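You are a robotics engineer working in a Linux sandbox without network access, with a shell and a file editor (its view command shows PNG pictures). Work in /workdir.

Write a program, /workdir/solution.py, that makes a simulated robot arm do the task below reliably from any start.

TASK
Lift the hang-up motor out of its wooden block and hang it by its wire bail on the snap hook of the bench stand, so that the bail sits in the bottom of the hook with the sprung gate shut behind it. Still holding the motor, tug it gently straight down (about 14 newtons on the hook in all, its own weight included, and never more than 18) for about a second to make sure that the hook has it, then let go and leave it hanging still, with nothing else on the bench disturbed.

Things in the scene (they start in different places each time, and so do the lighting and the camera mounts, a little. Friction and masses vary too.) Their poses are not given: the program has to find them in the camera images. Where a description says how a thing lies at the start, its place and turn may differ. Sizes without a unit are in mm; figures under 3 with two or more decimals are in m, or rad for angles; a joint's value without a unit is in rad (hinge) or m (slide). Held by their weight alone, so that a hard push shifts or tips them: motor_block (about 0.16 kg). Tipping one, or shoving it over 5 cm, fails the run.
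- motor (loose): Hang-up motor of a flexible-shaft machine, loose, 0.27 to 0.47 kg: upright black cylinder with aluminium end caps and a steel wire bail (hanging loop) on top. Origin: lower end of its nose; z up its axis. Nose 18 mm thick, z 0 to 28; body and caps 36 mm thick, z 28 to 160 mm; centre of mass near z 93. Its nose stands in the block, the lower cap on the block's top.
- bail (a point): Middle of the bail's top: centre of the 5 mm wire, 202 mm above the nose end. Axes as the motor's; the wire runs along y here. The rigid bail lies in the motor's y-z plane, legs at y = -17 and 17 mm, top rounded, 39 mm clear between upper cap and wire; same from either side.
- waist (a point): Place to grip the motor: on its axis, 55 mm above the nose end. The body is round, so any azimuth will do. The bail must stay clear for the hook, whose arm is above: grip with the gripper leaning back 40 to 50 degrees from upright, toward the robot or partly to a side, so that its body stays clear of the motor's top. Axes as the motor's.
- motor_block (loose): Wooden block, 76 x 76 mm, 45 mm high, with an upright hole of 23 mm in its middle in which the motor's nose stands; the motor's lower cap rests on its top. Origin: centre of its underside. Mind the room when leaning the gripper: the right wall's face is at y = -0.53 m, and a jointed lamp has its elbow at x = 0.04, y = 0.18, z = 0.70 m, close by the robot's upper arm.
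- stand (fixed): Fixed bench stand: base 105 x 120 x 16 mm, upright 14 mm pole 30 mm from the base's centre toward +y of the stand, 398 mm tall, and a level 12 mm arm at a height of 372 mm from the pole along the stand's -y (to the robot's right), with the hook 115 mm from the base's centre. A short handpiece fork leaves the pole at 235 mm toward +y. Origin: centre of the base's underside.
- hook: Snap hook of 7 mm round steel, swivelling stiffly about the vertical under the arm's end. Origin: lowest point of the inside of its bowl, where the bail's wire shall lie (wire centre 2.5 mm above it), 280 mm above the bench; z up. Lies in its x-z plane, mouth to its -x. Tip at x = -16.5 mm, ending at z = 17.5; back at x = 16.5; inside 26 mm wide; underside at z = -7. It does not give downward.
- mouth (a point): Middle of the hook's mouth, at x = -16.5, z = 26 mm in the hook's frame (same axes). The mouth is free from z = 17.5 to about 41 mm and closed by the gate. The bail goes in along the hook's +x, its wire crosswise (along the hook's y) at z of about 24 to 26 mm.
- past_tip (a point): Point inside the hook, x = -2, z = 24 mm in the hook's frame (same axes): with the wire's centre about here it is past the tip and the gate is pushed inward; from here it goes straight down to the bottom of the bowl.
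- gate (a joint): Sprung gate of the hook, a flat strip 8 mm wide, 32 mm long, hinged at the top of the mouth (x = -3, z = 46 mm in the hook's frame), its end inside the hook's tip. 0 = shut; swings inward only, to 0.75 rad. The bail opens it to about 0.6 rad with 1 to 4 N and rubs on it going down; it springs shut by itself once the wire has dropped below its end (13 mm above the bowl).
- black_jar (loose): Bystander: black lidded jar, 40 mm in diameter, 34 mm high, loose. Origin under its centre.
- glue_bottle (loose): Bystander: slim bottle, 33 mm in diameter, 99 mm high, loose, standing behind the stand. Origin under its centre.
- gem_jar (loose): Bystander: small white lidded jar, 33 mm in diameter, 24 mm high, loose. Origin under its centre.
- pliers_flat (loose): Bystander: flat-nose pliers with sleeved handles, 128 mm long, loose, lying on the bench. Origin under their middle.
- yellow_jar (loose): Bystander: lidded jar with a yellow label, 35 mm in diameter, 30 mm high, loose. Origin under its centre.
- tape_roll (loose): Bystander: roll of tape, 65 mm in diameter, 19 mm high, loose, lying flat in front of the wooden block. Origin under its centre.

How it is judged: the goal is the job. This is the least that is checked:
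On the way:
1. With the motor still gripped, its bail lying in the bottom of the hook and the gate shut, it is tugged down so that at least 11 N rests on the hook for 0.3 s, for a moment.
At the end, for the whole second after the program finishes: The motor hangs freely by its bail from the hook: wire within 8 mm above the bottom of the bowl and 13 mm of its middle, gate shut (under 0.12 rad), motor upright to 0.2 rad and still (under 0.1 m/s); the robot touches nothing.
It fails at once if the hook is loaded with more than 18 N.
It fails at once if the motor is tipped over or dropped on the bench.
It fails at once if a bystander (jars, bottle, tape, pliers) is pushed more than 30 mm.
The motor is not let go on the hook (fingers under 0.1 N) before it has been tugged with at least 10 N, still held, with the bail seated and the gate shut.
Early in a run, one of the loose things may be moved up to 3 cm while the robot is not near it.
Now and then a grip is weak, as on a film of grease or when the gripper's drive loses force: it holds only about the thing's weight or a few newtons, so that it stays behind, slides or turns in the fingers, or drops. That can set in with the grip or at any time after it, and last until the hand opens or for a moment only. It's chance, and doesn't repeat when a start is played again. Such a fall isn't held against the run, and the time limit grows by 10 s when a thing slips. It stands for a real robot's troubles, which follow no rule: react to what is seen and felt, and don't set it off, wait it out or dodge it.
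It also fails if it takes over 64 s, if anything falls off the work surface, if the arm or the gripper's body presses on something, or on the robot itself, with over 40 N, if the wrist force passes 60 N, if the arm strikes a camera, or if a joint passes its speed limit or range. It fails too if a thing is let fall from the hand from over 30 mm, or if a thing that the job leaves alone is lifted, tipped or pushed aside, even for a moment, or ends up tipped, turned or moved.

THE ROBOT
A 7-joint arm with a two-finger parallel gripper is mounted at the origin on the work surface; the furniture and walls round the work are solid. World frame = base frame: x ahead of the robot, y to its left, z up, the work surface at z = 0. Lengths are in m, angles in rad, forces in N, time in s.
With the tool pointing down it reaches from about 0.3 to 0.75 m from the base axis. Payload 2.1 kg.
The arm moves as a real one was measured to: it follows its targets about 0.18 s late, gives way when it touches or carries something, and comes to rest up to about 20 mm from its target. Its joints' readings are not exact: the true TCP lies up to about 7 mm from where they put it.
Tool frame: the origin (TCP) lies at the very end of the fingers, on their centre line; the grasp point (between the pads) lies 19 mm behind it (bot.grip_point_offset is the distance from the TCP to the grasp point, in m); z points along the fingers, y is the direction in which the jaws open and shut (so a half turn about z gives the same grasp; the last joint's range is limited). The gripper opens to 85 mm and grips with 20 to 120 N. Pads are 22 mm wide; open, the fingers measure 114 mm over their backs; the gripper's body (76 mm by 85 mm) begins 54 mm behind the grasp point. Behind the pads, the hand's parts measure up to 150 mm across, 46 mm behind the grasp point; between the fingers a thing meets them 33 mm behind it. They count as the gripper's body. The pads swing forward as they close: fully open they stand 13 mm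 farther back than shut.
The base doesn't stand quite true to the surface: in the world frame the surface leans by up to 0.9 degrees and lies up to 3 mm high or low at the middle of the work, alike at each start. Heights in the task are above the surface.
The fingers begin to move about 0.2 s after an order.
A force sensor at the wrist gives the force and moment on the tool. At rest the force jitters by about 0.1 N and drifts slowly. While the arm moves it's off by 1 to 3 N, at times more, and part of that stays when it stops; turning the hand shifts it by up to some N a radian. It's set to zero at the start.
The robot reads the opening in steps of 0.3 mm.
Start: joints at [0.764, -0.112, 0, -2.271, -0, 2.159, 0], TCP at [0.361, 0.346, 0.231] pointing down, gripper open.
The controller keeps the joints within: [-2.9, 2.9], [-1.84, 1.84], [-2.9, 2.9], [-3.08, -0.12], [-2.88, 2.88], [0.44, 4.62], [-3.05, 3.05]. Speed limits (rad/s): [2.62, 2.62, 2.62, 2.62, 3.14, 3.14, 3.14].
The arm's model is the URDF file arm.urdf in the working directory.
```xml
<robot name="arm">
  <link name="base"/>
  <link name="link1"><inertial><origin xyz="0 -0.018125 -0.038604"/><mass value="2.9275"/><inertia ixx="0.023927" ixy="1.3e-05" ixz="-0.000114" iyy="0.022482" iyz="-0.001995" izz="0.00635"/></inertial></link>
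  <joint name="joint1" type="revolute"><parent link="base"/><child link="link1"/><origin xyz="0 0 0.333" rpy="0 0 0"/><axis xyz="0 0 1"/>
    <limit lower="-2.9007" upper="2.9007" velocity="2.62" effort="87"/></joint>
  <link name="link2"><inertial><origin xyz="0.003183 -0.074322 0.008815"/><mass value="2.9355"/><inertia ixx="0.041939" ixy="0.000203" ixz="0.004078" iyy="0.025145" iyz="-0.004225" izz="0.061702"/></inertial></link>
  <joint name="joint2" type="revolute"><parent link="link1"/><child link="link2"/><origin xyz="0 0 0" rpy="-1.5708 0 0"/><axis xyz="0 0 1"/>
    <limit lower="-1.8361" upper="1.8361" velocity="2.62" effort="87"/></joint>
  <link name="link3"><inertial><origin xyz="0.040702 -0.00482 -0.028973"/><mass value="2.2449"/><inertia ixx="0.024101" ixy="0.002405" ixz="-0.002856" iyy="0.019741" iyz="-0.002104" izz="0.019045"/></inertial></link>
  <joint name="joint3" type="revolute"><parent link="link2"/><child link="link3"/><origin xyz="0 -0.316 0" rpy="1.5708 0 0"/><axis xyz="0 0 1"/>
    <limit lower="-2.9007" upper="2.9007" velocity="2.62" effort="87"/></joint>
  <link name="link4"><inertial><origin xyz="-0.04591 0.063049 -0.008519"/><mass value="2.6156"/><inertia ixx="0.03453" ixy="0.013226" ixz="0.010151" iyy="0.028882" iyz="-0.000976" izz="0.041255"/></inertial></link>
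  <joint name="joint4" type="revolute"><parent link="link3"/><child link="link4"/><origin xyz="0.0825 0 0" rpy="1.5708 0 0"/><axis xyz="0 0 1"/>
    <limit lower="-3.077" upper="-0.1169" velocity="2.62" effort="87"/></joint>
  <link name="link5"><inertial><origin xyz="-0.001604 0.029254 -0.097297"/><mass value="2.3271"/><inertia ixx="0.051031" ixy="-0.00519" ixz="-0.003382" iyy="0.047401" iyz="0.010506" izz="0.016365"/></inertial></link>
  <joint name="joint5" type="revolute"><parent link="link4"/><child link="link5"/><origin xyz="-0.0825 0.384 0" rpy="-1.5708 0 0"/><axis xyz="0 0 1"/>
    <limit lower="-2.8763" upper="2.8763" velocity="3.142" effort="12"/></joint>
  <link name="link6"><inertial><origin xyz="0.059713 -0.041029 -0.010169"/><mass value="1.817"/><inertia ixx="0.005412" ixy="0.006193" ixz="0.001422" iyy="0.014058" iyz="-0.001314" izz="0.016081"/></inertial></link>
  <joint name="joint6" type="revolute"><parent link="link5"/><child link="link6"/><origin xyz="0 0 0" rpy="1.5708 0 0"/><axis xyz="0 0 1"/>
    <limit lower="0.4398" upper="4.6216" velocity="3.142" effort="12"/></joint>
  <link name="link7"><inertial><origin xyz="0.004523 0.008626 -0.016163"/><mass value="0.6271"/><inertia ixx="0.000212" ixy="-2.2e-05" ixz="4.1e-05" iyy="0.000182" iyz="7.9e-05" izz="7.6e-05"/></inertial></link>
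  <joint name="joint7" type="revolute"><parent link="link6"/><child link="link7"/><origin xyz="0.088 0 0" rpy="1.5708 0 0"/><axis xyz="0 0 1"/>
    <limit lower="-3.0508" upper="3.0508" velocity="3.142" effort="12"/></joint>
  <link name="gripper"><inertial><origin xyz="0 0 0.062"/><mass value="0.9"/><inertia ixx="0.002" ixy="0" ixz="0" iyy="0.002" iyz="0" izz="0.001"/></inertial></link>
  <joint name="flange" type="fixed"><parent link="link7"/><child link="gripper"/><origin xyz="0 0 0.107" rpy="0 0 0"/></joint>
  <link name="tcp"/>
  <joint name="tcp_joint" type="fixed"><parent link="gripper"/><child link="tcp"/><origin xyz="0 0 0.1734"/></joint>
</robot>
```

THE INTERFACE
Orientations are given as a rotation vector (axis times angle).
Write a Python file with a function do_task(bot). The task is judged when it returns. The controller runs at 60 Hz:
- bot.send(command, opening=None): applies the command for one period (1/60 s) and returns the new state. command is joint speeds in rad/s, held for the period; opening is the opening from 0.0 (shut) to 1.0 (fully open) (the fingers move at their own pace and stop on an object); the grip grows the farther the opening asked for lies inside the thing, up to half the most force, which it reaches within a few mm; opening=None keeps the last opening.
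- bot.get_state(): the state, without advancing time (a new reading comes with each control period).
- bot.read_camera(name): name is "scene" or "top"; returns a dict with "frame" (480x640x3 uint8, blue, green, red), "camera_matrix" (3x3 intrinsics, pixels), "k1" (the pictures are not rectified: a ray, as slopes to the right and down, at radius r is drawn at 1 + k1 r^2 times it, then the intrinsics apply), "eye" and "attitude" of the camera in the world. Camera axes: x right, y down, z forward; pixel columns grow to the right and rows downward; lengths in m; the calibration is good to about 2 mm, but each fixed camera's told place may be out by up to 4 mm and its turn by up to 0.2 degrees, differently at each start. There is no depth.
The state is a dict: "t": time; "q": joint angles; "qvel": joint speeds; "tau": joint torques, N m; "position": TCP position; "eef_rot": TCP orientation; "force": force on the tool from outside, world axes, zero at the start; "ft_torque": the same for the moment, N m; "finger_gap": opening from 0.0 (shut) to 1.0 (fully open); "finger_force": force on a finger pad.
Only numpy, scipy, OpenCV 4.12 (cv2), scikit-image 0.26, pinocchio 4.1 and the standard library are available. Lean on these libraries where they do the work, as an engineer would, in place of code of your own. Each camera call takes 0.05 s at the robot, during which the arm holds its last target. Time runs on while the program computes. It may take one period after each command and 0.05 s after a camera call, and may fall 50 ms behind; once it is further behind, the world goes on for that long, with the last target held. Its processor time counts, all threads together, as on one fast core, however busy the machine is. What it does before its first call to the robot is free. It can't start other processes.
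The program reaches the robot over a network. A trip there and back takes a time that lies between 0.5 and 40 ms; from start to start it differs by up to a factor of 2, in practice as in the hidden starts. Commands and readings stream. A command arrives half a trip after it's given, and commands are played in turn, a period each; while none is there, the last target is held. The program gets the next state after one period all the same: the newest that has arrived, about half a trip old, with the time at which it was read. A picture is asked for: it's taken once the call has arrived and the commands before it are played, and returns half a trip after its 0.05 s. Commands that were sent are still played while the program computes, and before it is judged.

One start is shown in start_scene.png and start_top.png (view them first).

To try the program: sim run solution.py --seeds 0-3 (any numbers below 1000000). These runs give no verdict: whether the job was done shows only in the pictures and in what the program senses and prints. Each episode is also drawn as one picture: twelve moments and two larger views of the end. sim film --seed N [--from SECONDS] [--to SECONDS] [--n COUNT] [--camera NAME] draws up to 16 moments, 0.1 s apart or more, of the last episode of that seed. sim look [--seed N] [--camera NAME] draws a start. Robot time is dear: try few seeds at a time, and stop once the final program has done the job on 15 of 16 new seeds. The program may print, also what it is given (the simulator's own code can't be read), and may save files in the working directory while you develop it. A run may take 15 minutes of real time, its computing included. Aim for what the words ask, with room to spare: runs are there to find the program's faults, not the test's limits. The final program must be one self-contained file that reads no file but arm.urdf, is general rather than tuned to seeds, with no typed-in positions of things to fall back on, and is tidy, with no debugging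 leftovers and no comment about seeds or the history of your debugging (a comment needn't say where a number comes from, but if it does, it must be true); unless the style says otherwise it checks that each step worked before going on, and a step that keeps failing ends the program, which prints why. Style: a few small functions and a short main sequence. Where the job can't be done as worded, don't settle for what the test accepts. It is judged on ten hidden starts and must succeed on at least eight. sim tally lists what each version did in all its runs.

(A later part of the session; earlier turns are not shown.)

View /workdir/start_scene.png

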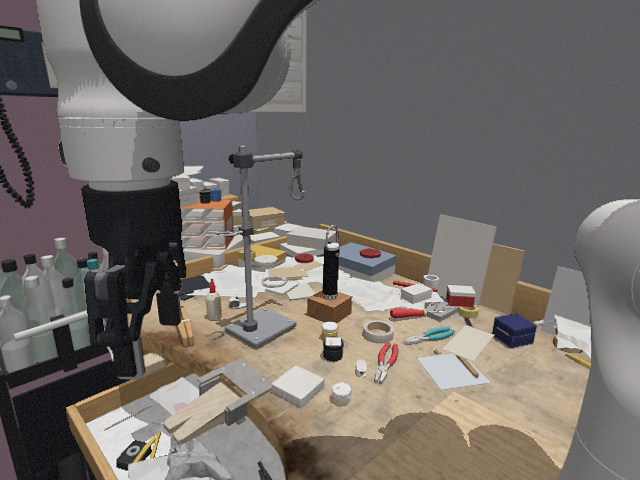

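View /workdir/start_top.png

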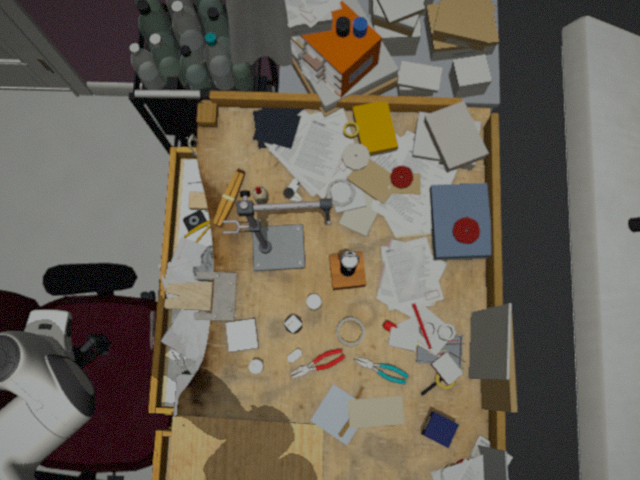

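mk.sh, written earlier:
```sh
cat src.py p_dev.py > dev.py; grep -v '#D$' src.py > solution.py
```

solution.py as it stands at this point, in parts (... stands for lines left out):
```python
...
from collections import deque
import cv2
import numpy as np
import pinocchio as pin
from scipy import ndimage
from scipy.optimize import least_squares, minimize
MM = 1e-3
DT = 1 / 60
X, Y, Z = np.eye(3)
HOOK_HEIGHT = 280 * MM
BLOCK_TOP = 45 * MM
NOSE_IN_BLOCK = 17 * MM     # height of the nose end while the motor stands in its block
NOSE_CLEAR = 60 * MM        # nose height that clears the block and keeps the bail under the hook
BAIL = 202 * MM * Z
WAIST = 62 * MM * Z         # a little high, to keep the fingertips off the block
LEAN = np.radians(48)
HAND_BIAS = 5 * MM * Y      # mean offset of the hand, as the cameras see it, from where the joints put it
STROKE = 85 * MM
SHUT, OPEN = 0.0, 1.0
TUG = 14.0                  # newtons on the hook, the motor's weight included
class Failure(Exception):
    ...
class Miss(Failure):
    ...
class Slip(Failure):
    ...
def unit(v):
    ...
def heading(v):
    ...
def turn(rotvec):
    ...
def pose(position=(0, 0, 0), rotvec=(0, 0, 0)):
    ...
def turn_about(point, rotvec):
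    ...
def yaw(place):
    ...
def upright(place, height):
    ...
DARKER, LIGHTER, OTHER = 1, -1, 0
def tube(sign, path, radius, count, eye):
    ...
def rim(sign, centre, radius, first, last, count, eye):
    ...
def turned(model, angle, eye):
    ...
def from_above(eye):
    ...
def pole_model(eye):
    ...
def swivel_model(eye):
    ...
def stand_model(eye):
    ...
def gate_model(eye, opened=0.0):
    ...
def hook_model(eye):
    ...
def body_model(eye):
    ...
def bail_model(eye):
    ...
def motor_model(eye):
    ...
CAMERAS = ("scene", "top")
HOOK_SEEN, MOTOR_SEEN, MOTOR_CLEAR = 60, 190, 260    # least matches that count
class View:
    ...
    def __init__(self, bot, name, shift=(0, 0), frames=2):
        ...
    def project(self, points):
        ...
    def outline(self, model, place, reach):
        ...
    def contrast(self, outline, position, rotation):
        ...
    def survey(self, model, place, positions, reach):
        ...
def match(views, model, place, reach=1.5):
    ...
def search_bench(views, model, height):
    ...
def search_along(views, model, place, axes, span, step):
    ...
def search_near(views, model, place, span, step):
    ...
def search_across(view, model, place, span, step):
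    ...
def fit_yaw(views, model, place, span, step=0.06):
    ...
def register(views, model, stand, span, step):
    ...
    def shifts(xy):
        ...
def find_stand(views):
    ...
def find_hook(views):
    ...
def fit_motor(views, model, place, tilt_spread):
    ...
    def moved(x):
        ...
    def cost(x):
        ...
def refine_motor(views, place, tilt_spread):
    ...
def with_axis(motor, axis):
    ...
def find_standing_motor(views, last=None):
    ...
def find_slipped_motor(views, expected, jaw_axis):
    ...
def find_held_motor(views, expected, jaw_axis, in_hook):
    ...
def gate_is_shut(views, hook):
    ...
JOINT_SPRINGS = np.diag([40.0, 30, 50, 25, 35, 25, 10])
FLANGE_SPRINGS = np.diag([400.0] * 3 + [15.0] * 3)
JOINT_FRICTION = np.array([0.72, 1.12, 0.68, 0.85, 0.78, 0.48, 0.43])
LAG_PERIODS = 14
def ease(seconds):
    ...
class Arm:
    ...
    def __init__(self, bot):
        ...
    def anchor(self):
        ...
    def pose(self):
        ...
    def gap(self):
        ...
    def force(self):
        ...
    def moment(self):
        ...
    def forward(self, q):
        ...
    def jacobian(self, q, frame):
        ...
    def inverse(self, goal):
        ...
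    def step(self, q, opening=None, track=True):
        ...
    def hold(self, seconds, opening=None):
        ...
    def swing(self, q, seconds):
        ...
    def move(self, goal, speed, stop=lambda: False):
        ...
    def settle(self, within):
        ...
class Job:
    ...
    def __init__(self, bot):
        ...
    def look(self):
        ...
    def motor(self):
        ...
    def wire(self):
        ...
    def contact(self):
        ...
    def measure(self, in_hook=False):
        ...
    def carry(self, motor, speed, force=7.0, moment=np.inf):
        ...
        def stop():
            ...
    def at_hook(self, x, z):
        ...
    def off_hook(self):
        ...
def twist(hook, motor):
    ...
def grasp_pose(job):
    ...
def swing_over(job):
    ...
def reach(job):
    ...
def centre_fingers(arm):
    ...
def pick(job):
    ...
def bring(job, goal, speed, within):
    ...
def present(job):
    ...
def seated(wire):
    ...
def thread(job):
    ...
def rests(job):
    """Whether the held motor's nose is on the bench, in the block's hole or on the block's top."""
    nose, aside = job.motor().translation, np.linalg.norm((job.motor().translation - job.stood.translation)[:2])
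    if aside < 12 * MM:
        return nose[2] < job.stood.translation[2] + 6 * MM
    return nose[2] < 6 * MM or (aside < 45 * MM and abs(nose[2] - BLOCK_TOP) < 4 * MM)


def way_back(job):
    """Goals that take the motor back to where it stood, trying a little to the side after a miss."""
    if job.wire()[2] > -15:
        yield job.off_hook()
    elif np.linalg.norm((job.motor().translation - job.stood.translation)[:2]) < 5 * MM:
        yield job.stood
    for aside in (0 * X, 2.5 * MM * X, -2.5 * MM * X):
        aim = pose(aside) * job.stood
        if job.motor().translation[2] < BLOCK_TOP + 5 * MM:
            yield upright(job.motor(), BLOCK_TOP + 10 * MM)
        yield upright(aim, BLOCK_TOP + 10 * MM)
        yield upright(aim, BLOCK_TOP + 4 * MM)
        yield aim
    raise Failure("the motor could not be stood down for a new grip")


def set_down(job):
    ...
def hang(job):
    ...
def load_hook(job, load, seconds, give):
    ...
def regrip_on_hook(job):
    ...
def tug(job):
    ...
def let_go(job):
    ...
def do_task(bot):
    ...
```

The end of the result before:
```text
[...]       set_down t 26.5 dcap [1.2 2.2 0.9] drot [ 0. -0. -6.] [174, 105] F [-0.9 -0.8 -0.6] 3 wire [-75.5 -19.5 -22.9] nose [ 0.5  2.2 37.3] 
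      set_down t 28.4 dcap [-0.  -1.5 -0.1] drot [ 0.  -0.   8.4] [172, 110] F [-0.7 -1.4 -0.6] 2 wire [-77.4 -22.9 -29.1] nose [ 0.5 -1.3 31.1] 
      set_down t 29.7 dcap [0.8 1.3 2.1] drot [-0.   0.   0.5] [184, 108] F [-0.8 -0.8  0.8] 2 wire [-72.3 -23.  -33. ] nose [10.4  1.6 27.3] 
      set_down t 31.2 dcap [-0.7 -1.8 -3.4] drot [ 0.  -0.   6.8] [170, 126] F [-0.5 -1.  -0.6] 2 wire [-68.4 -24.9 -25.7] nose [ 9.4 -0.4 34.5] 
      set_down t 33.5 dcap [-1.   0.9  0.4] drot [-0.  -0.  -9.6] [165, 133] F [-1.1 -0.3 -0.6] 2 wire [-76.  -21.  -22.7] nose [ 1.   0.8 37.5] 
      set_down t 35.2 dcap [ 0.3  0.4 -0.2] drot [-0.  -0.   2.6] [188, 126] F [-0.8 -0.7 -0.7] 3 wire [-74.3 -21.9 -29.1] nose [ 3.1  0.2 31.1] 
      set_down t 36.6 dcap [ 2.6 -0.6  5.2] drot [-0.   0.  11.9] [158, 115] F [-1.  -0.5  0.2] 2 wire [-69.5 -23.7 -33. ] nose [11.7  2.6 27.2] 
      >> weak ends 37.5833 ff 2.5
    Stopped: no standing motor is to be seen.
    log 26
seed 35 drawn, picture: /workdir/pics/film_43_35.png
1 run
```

```bash
cd /workdir; python - <<'E'
s=open('src.py').read()
a=s.index('    nose, aside = job.motor()');b=s.index('def way_back')
s=s[:a]+'''    nose = job.motor().translation
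    aside = np.linalg.norm((nose - job.stood.translation)[:2])
    if aside < 20 * MM:
        return nose[2] < job.stood.translation[2] + 6 * MM
    return nose[2] < 6 * MM or (aside < 45 * MM and abs(nose[2] - BLOCK_TOP) < 4 * MM)


'''+s[b:]
s=s.replace("""is on the bench, in the block's hole or on the block's top.\"\"\"""","""is on the bench, in the block's hole, or on the block clear of the hole.\"\"\"""")
open('src.py','w').write(s)
E
sh mk.sh; awk 'length>120' solution.py; wc -l solution.py; rm d/r2[45].pkl; sim run solution.py --seeds 100-107
```

```text
776 solution.py
seed 100: ran (31.63 s, 1.07 s of it while the program computed)
  peaks (forces smoothed over 0.04 s; joint_speed as a share of its limit): {'wrist_N': 10.5, 'joint_speed': 0.45}
  printed:
    Tugged with 13.9 N on the hook.
    The motor hangs with the gate shut, its wire at [0.1 0.3 2.4] mm, tilted 0.00 rad.
seed 101: ran (33.68 s, 1.01 s of it while the program computed)
  peaks (forces smoothed over 0.04 s; joint_speed as a share of its limit): {'wrist_N': 10.64, 'joint_speed': 0.44}
  printed:
    Tugged with 13.8 N on the hook.
    The motor hangs with the gate shut, its wire at [-0.5  0.3  2.3] mm, tilted 0.00 rad.
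seed 102: ran (31.69 s, 0.9 s of it while the program computed)
  peaks (forces smoothed over 0.04 s; joint_speed as a share of its limit): {'wrist_N': 11.22, 'joint_speed': 0.44}
  printed:
    Tugged with 14.0 N on the hook.
    The motor hangs with the gate shut, its wire at [0.2 0.7 2.8] mm, tilted 0.00 rad.
seed 103: ran (31.66 s, 1.18 s of it while the program computed)
  peaks (forces smoothed over 0.04 s; joint_speed as a share of its limit): {'wrist_N': 11.97, 'joint_speed': 0.4}
  printed:
    Tugged with 14.4 N on the hook.
    The motor hangs with the gate shut, its wire at [1.  1.  3.2] mm, tilted 0.00 rad.
seed 104: ran (30.64 s, 0.97 s of it while the program computed)
  peaks (forces smoothed over 0.04 s; joint_speed as a share of its limit): {'wrist_N': 10.39, 'joint_speed': 0.43}
  printed:
    Tugged with 13.8 N on the hook.
    The motor hangs with the gate shut, its wire at [0.8 0.2 3.5] mm, tilted 0.00 rad.
seed 105: ran (50.94 s, 0.84 s of it while the program computed)
  peaks (forces smoothed over 0.04 s; joint_speed as a share of its limit): {'wrist_N': 9.78, 'joint_speed': 0.44}
  printed:
    Trying again: the bail missed the hook.
    The fingers slid under the tug.
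    The fingers slid under the tug.
    Tugged with 13.8 N on the hook.
    The motor hangs with the gate shut, its wire at [-0.3  0.3  2.6] mm, tilted 0.03 rad.
seed 106: ran (31.55 s, 1.25 s of it while the program computed)
  peaks (forces smoothed over 0.04 s; joint_speed as a share of its limit): {'wrist_N': 10.54, 'joint_speed': 0.42}
  printed:
    Tugged with 14.0 N on the hook.
    The motor hangs with the gate shut, its wire at [-0.7  0.7  3. ] mm, tilted 0.00 rad.
seed 107: ran (31.27 s, 1.09 s of it while the program computed)
  peaks (forces smoothed over 0.04 s; joint_speed as a share of its limit): {'wrist_N': 10.64, 'joint_speed': 0.4}
  printed:
    Tugged with 13.9 N on the hook.
    The motor hangs with the gate shut, its wire at [1.  0.6 3.6] mm, tilted 0.00 rad.
seed 100 drawn, picture: /workdir/pics/film_51_100.png
seed 101 drawn, picture: /workdir/pics/film_51_101.png
seed 102 drawn, picture: /workdir/pics/film_51_102.png
seed 103 drawn, picture: /workdir/pics/film_51_103.png
seed 104 drawn, picture: /workdir/pics/film_51_104.png
seed 105 drawn, picture: /workdir/pics/film_51_105.png
seed 106 drawn, picture: /workdir/pics/film_51_106.png
seed 107 drawn, picture: /workdir/pics/film_51_107.png
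8 run
```

```bash
cd /workdir; sim film --seed 105 --from 19 --to 50 --n 16 --camera scene; sim tally | tail -3
```

View /workdir/pics/film_51_105.png

View /workdir/pics/film_51_103.png

```text
picture: /workdir/pics/part_0_105.png
version 13, inj_d.py: 2 runs, on seeds 33-34; peak wrist force 11 N, highest fall 0 mm, largest shift of a thing to be left alone 1 mm
version 14, inj_e.py: 1 runs, on seeds 35; peak wrist force 7 N, highest fall 7 mm, largest shift of a thing to be left alone 2 mm
version 15, solution.py as it stands: 8 runs, on seeds 100-107; peak wrist force 12 N, highest fall 0 mm, largest shift of a thing to be left alone 1 mm
```

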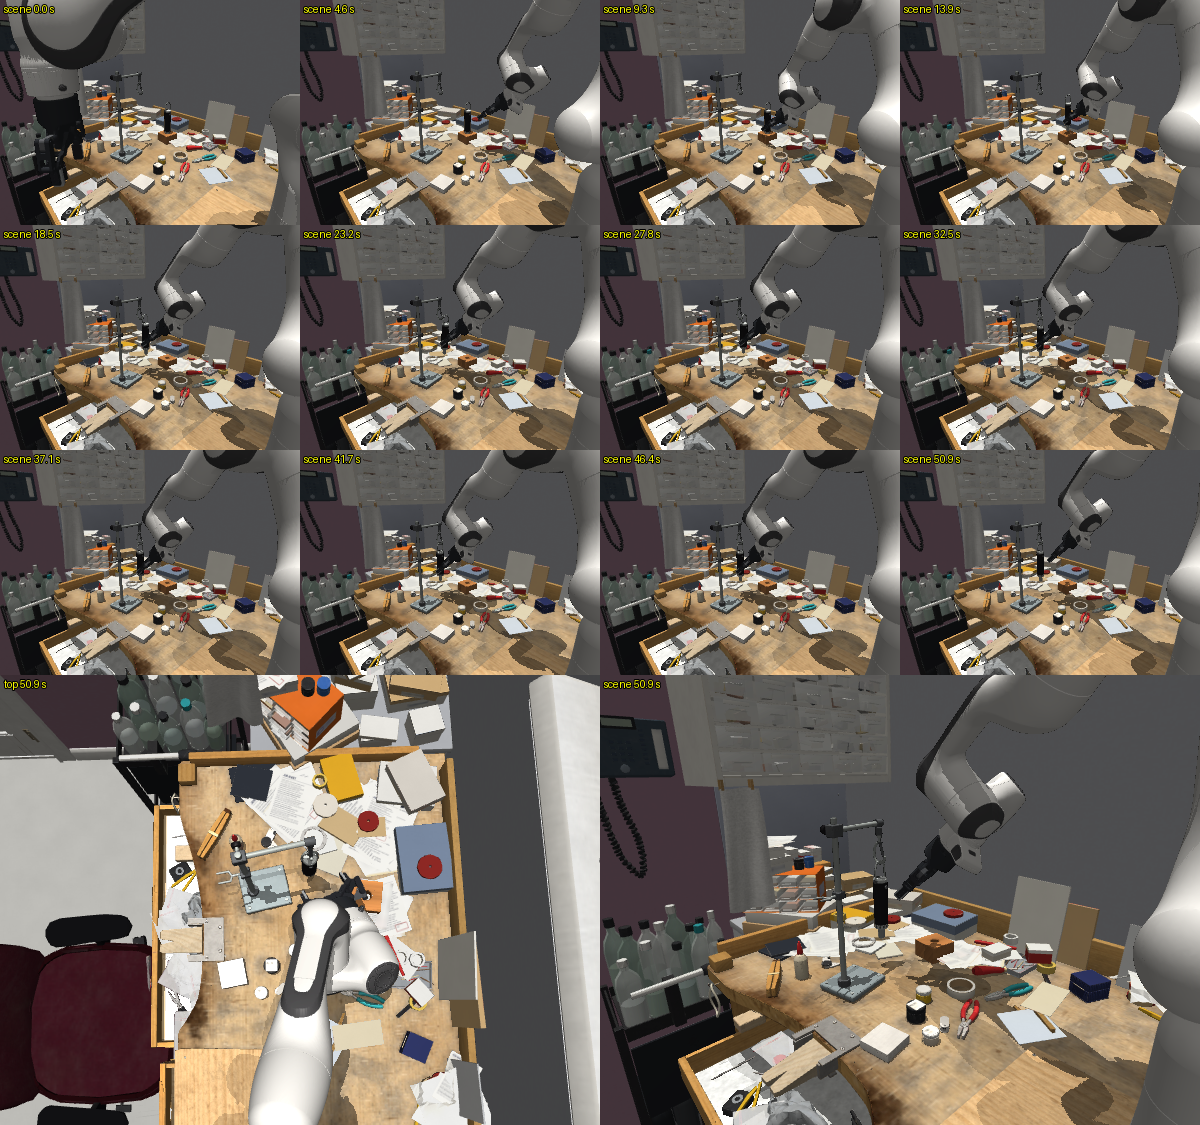

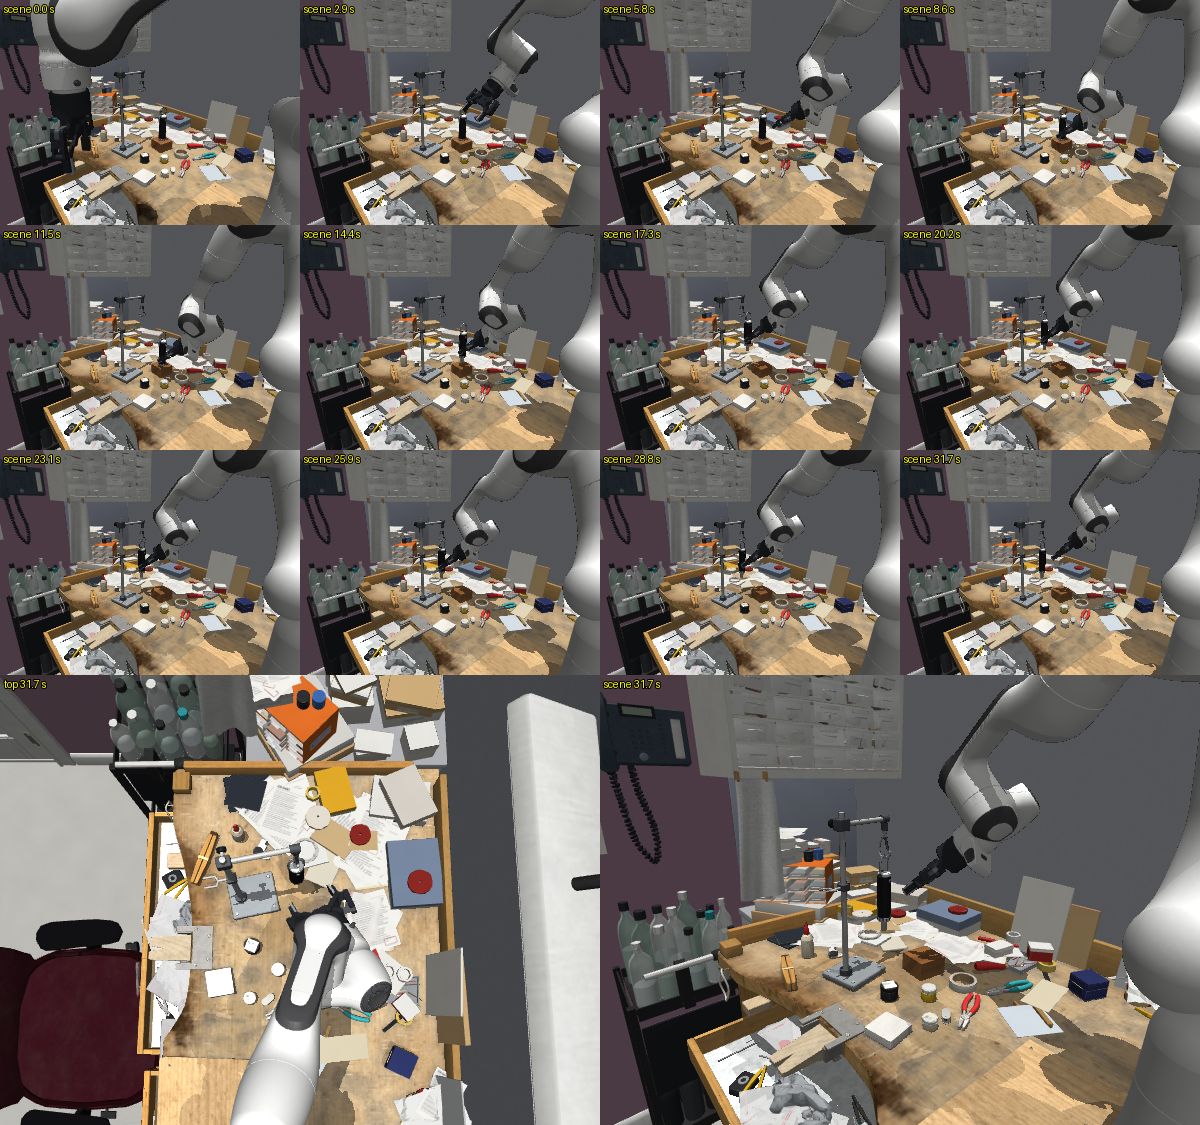

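```bash
cd /workdir; sim run solution.py --seeds 108-115; sim tally | tail -1
```

```text
seed 108: ran (32.75 s, 1.31 s of it while the program computed)
  peaks (forces smoothed over 0.04 s; joint_speed as a share of its limit): {'wrist_N': 10.86, 'joint_speed': 0.45}
  printed:
    Tugged with 13.9 N on the hook.
    The motor hangs with the gate shut, its wire at [ 0.6 -0.5  0.8] mm, tilted 0.00 rad.
seed 109: ran (31.94 s, 1.5 s of it while the program computed)
  peaks (forces smoothed over 0.04 s; joint_speed as a share of its limit): {'wrist_N': 10.85, 'joint_speed': 0.44}
  printed:
    Tugged with 13.9 N on the hook.
    The motor hangs with the gate shut, its wire at [0.4 0.3 1.8] mm, tilted 0.00 rad.
seed 110: ran (32.24 s, 1.3 s of it while the program computed)
  peaks (forces smoothed over 0.04 s; joint_speed as a share of its limit): {'wrist_N': 9.53, 'joint_speed': 0.44}
  printed:
    Tugged with 13.8 N on the hook.
    The motor hangs with the gate shut, its wire at [-0.4  0.6  3.7] mm, tilted 0.00 rad.
seed 111: ran (31.27 s, 1.12 s of it while the program computed)
  peaks (forces smoothed over 0.04 s; joint_speed as a share of its limit): {'wrist_N': 10.05, 'joint_speed': 0.45}
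  printed:
    Tugged with 14.0 N on the hook.
    The motor hangs with the gate shut, its wire at [0.1 0.9 2.9] mm, tilted 0.00 rad.
seed 112: ran (32.02 s, 0.82 s of it while the program computed)
  peaks (forces smoothed over 0.04 s; joint_speed as a share of its limit): {'wrist_N': 9.92, 'joint_speed': 0.44}
  printed:
    Tugged with 14.0 N on the hook.
    The motor hangs with the gate shut, its wire at [ 2.6 -2.3  2.1] mm, tilted 0.01 rad.
seed 113: ran (31.45 s, 1.2 s of it while the program computed)
  peaks (forces smoothed over 0.04 s; joint_speed as a share of its limit): {'wrist_N': 9.99, 'joint_speed': 0.44}
  printed:
    Tugged with 13.9 N on the hook.
    The motor hangs with the gate shut, its wire at [1.2 0.1 1.9] mm, tilted 0.00 rad.
seed 114: ran (31.89 s, 1.13 s of it while the program computed)
  peaks (forces smoothed over 0.04 s; joint_speed as a share of its limit): {'wrist_N': 10.98, 'joint_speed': 0.42}
  printed:
    Tugged with 13.9 N on the hook.
    The motor hangs with the gate shut, its wire at [-0.8  0.7  3.2] mm, tilted 0.00 rad.
seed 115: ran (31.92 s, 1.09 s of it while the program computed)
  peaks (forces smoothed over 0.04 s; joint_speed as a share of its limit): {'wrist_N': 9.33, 'joint_speed': 0.42}
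  printed:
    Tugged with 13.9 N on the hook.
    The motor hangs with the gate shut, its wire at [0.9 0.2 3. ] mm, tilted 0.00 rad.
seed 108 drawn, picture: /workdir/pics/film_59_108.png
seed 109 drawn, picture: /workdir/pics/film_59_109.png
seed 110 drawn, picture: /workdir/pics/film_59_110.png
seed 111 drawn, picture: /workdir/pics/film_59_111.png
seed 112 drawn, picture: /workdir/pics/film_59_112.png
seed 113 drawn, picture: /workdir/pics/film_59_113.png
seed 114 drawn, picture: /workdir/pics/film_59_114.png
seed 115 drawn, picture: /workdir/pics/film_59_115.png
8 run
version 15, solution.py as it stands: 16 runs, on seeds 100-115; peak wrist force 12 N, highest fall 0 mm, largest shift of a thing to be left alone 1 mm
```

```bash
cd /workdir; python - <<'E'
import cv2,numpy as np,glob
I=[cv2.resize(cv2.imread(glob.glob(f'pics/film_*_{s}.png')[0])[790:1060,790:1030],None,fx=1.3,fy=1.3) for s in range(100,116)]
cv2.imwrite('a.png',np.vstack([np.hstack(I[i:i+4]) for i in range(0,16,4)]))
E
grep -n -i -E "seed|#D|note\(|pickle|open\(" solution.py; sim tally | cut -c1-170 | sed -n 3,14p; mkdir -p dev && mv *.sh p_*.py inj_*.py dev.py src.py grab.py vis.py view.py t1.py off*.py ik.py idn*.py held.py toy.py tune.py sw.py chk.py plot.py st.pkl d b.png c.png e.png a2.png dev/; ls
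```

View /workdir/a.png

```text
version 5, dev.py: 8 runs, on seeds 20-27; peak wrist force 12 N, highest fall 0 mm, largest shift of a thing to be left alone 3 mm
version 6, dev.py: 4 runs, on seeds 21-22,24,28; peak wrist force 11 N, highest fall 0 mm, largest shift of a thing to be left alone 0 mm
version 7, inj_a.py: 1 runs, on seeds 30; peak wrist force 4 N, highest fall 98 mm, largest shift of a thing to be left alone 38 mm
version 8, inj_b.py: 1 runs, on seeds 31; peak wrist force 5 N, highest fall 45 mm, largest shift of a thing to be left alone 22 mm
version 9, inj_c.py: 1 runs, on seeds 32; peak wrist force 11 N, highest fall 0 mm, largest shift of a thing to be left alone 0 mm
version 10, inj_d.py: 1 runs, on seeds 33; peak wrist force 6 N, highest fall 0 mm, largest shift of a thing to be left alone 3 mm
version 11, inj_a.py: 1 runs, on seeds 30; peak wrist force 9 N, highest fall 0 mm, largest shift of a thing to be left alone 4 mm
version 12, inj_b.py: 1 runs, on seeds 31; peak wrist force 4 N, highest fall 0 mm, largest shift of a thing to be left alone 0 mm
version 13, inj_d.py: 2 runs, on seeds 33-34; peak wrist force 11 N, highest fall 0 mm, largest shift of a thing to be left alone 1 mm
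version 14, inj_e.py: 1 runs, on seeds 35; peak wrist force 7 N, highest fall 7 mm, largest shift of a thing to be left alone 2 mm
version 15, solution.py as it stands: 16 runs, on seeds 100-115; peak wrist force 12 N, highest fall 0 mm, largest shift of a thing to be left alone 1 mm
a.png
arm.urdf
dev
pics
solution.py
start_scene.png
start_top.png
```

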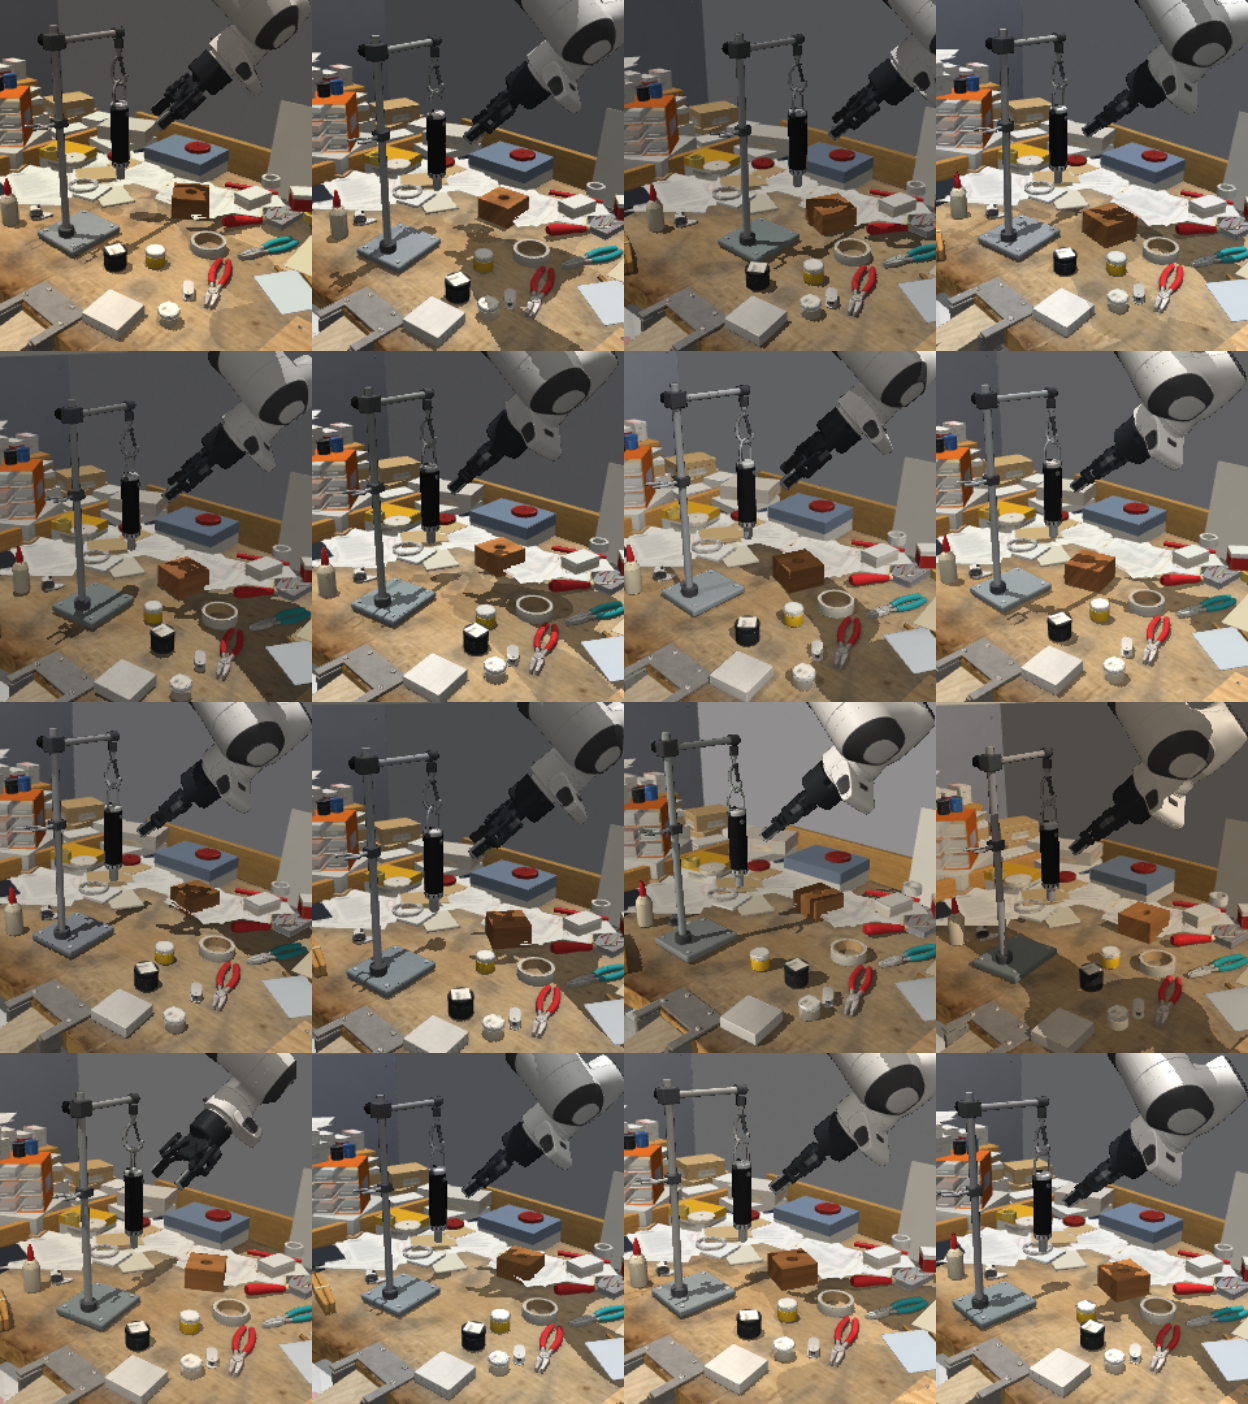

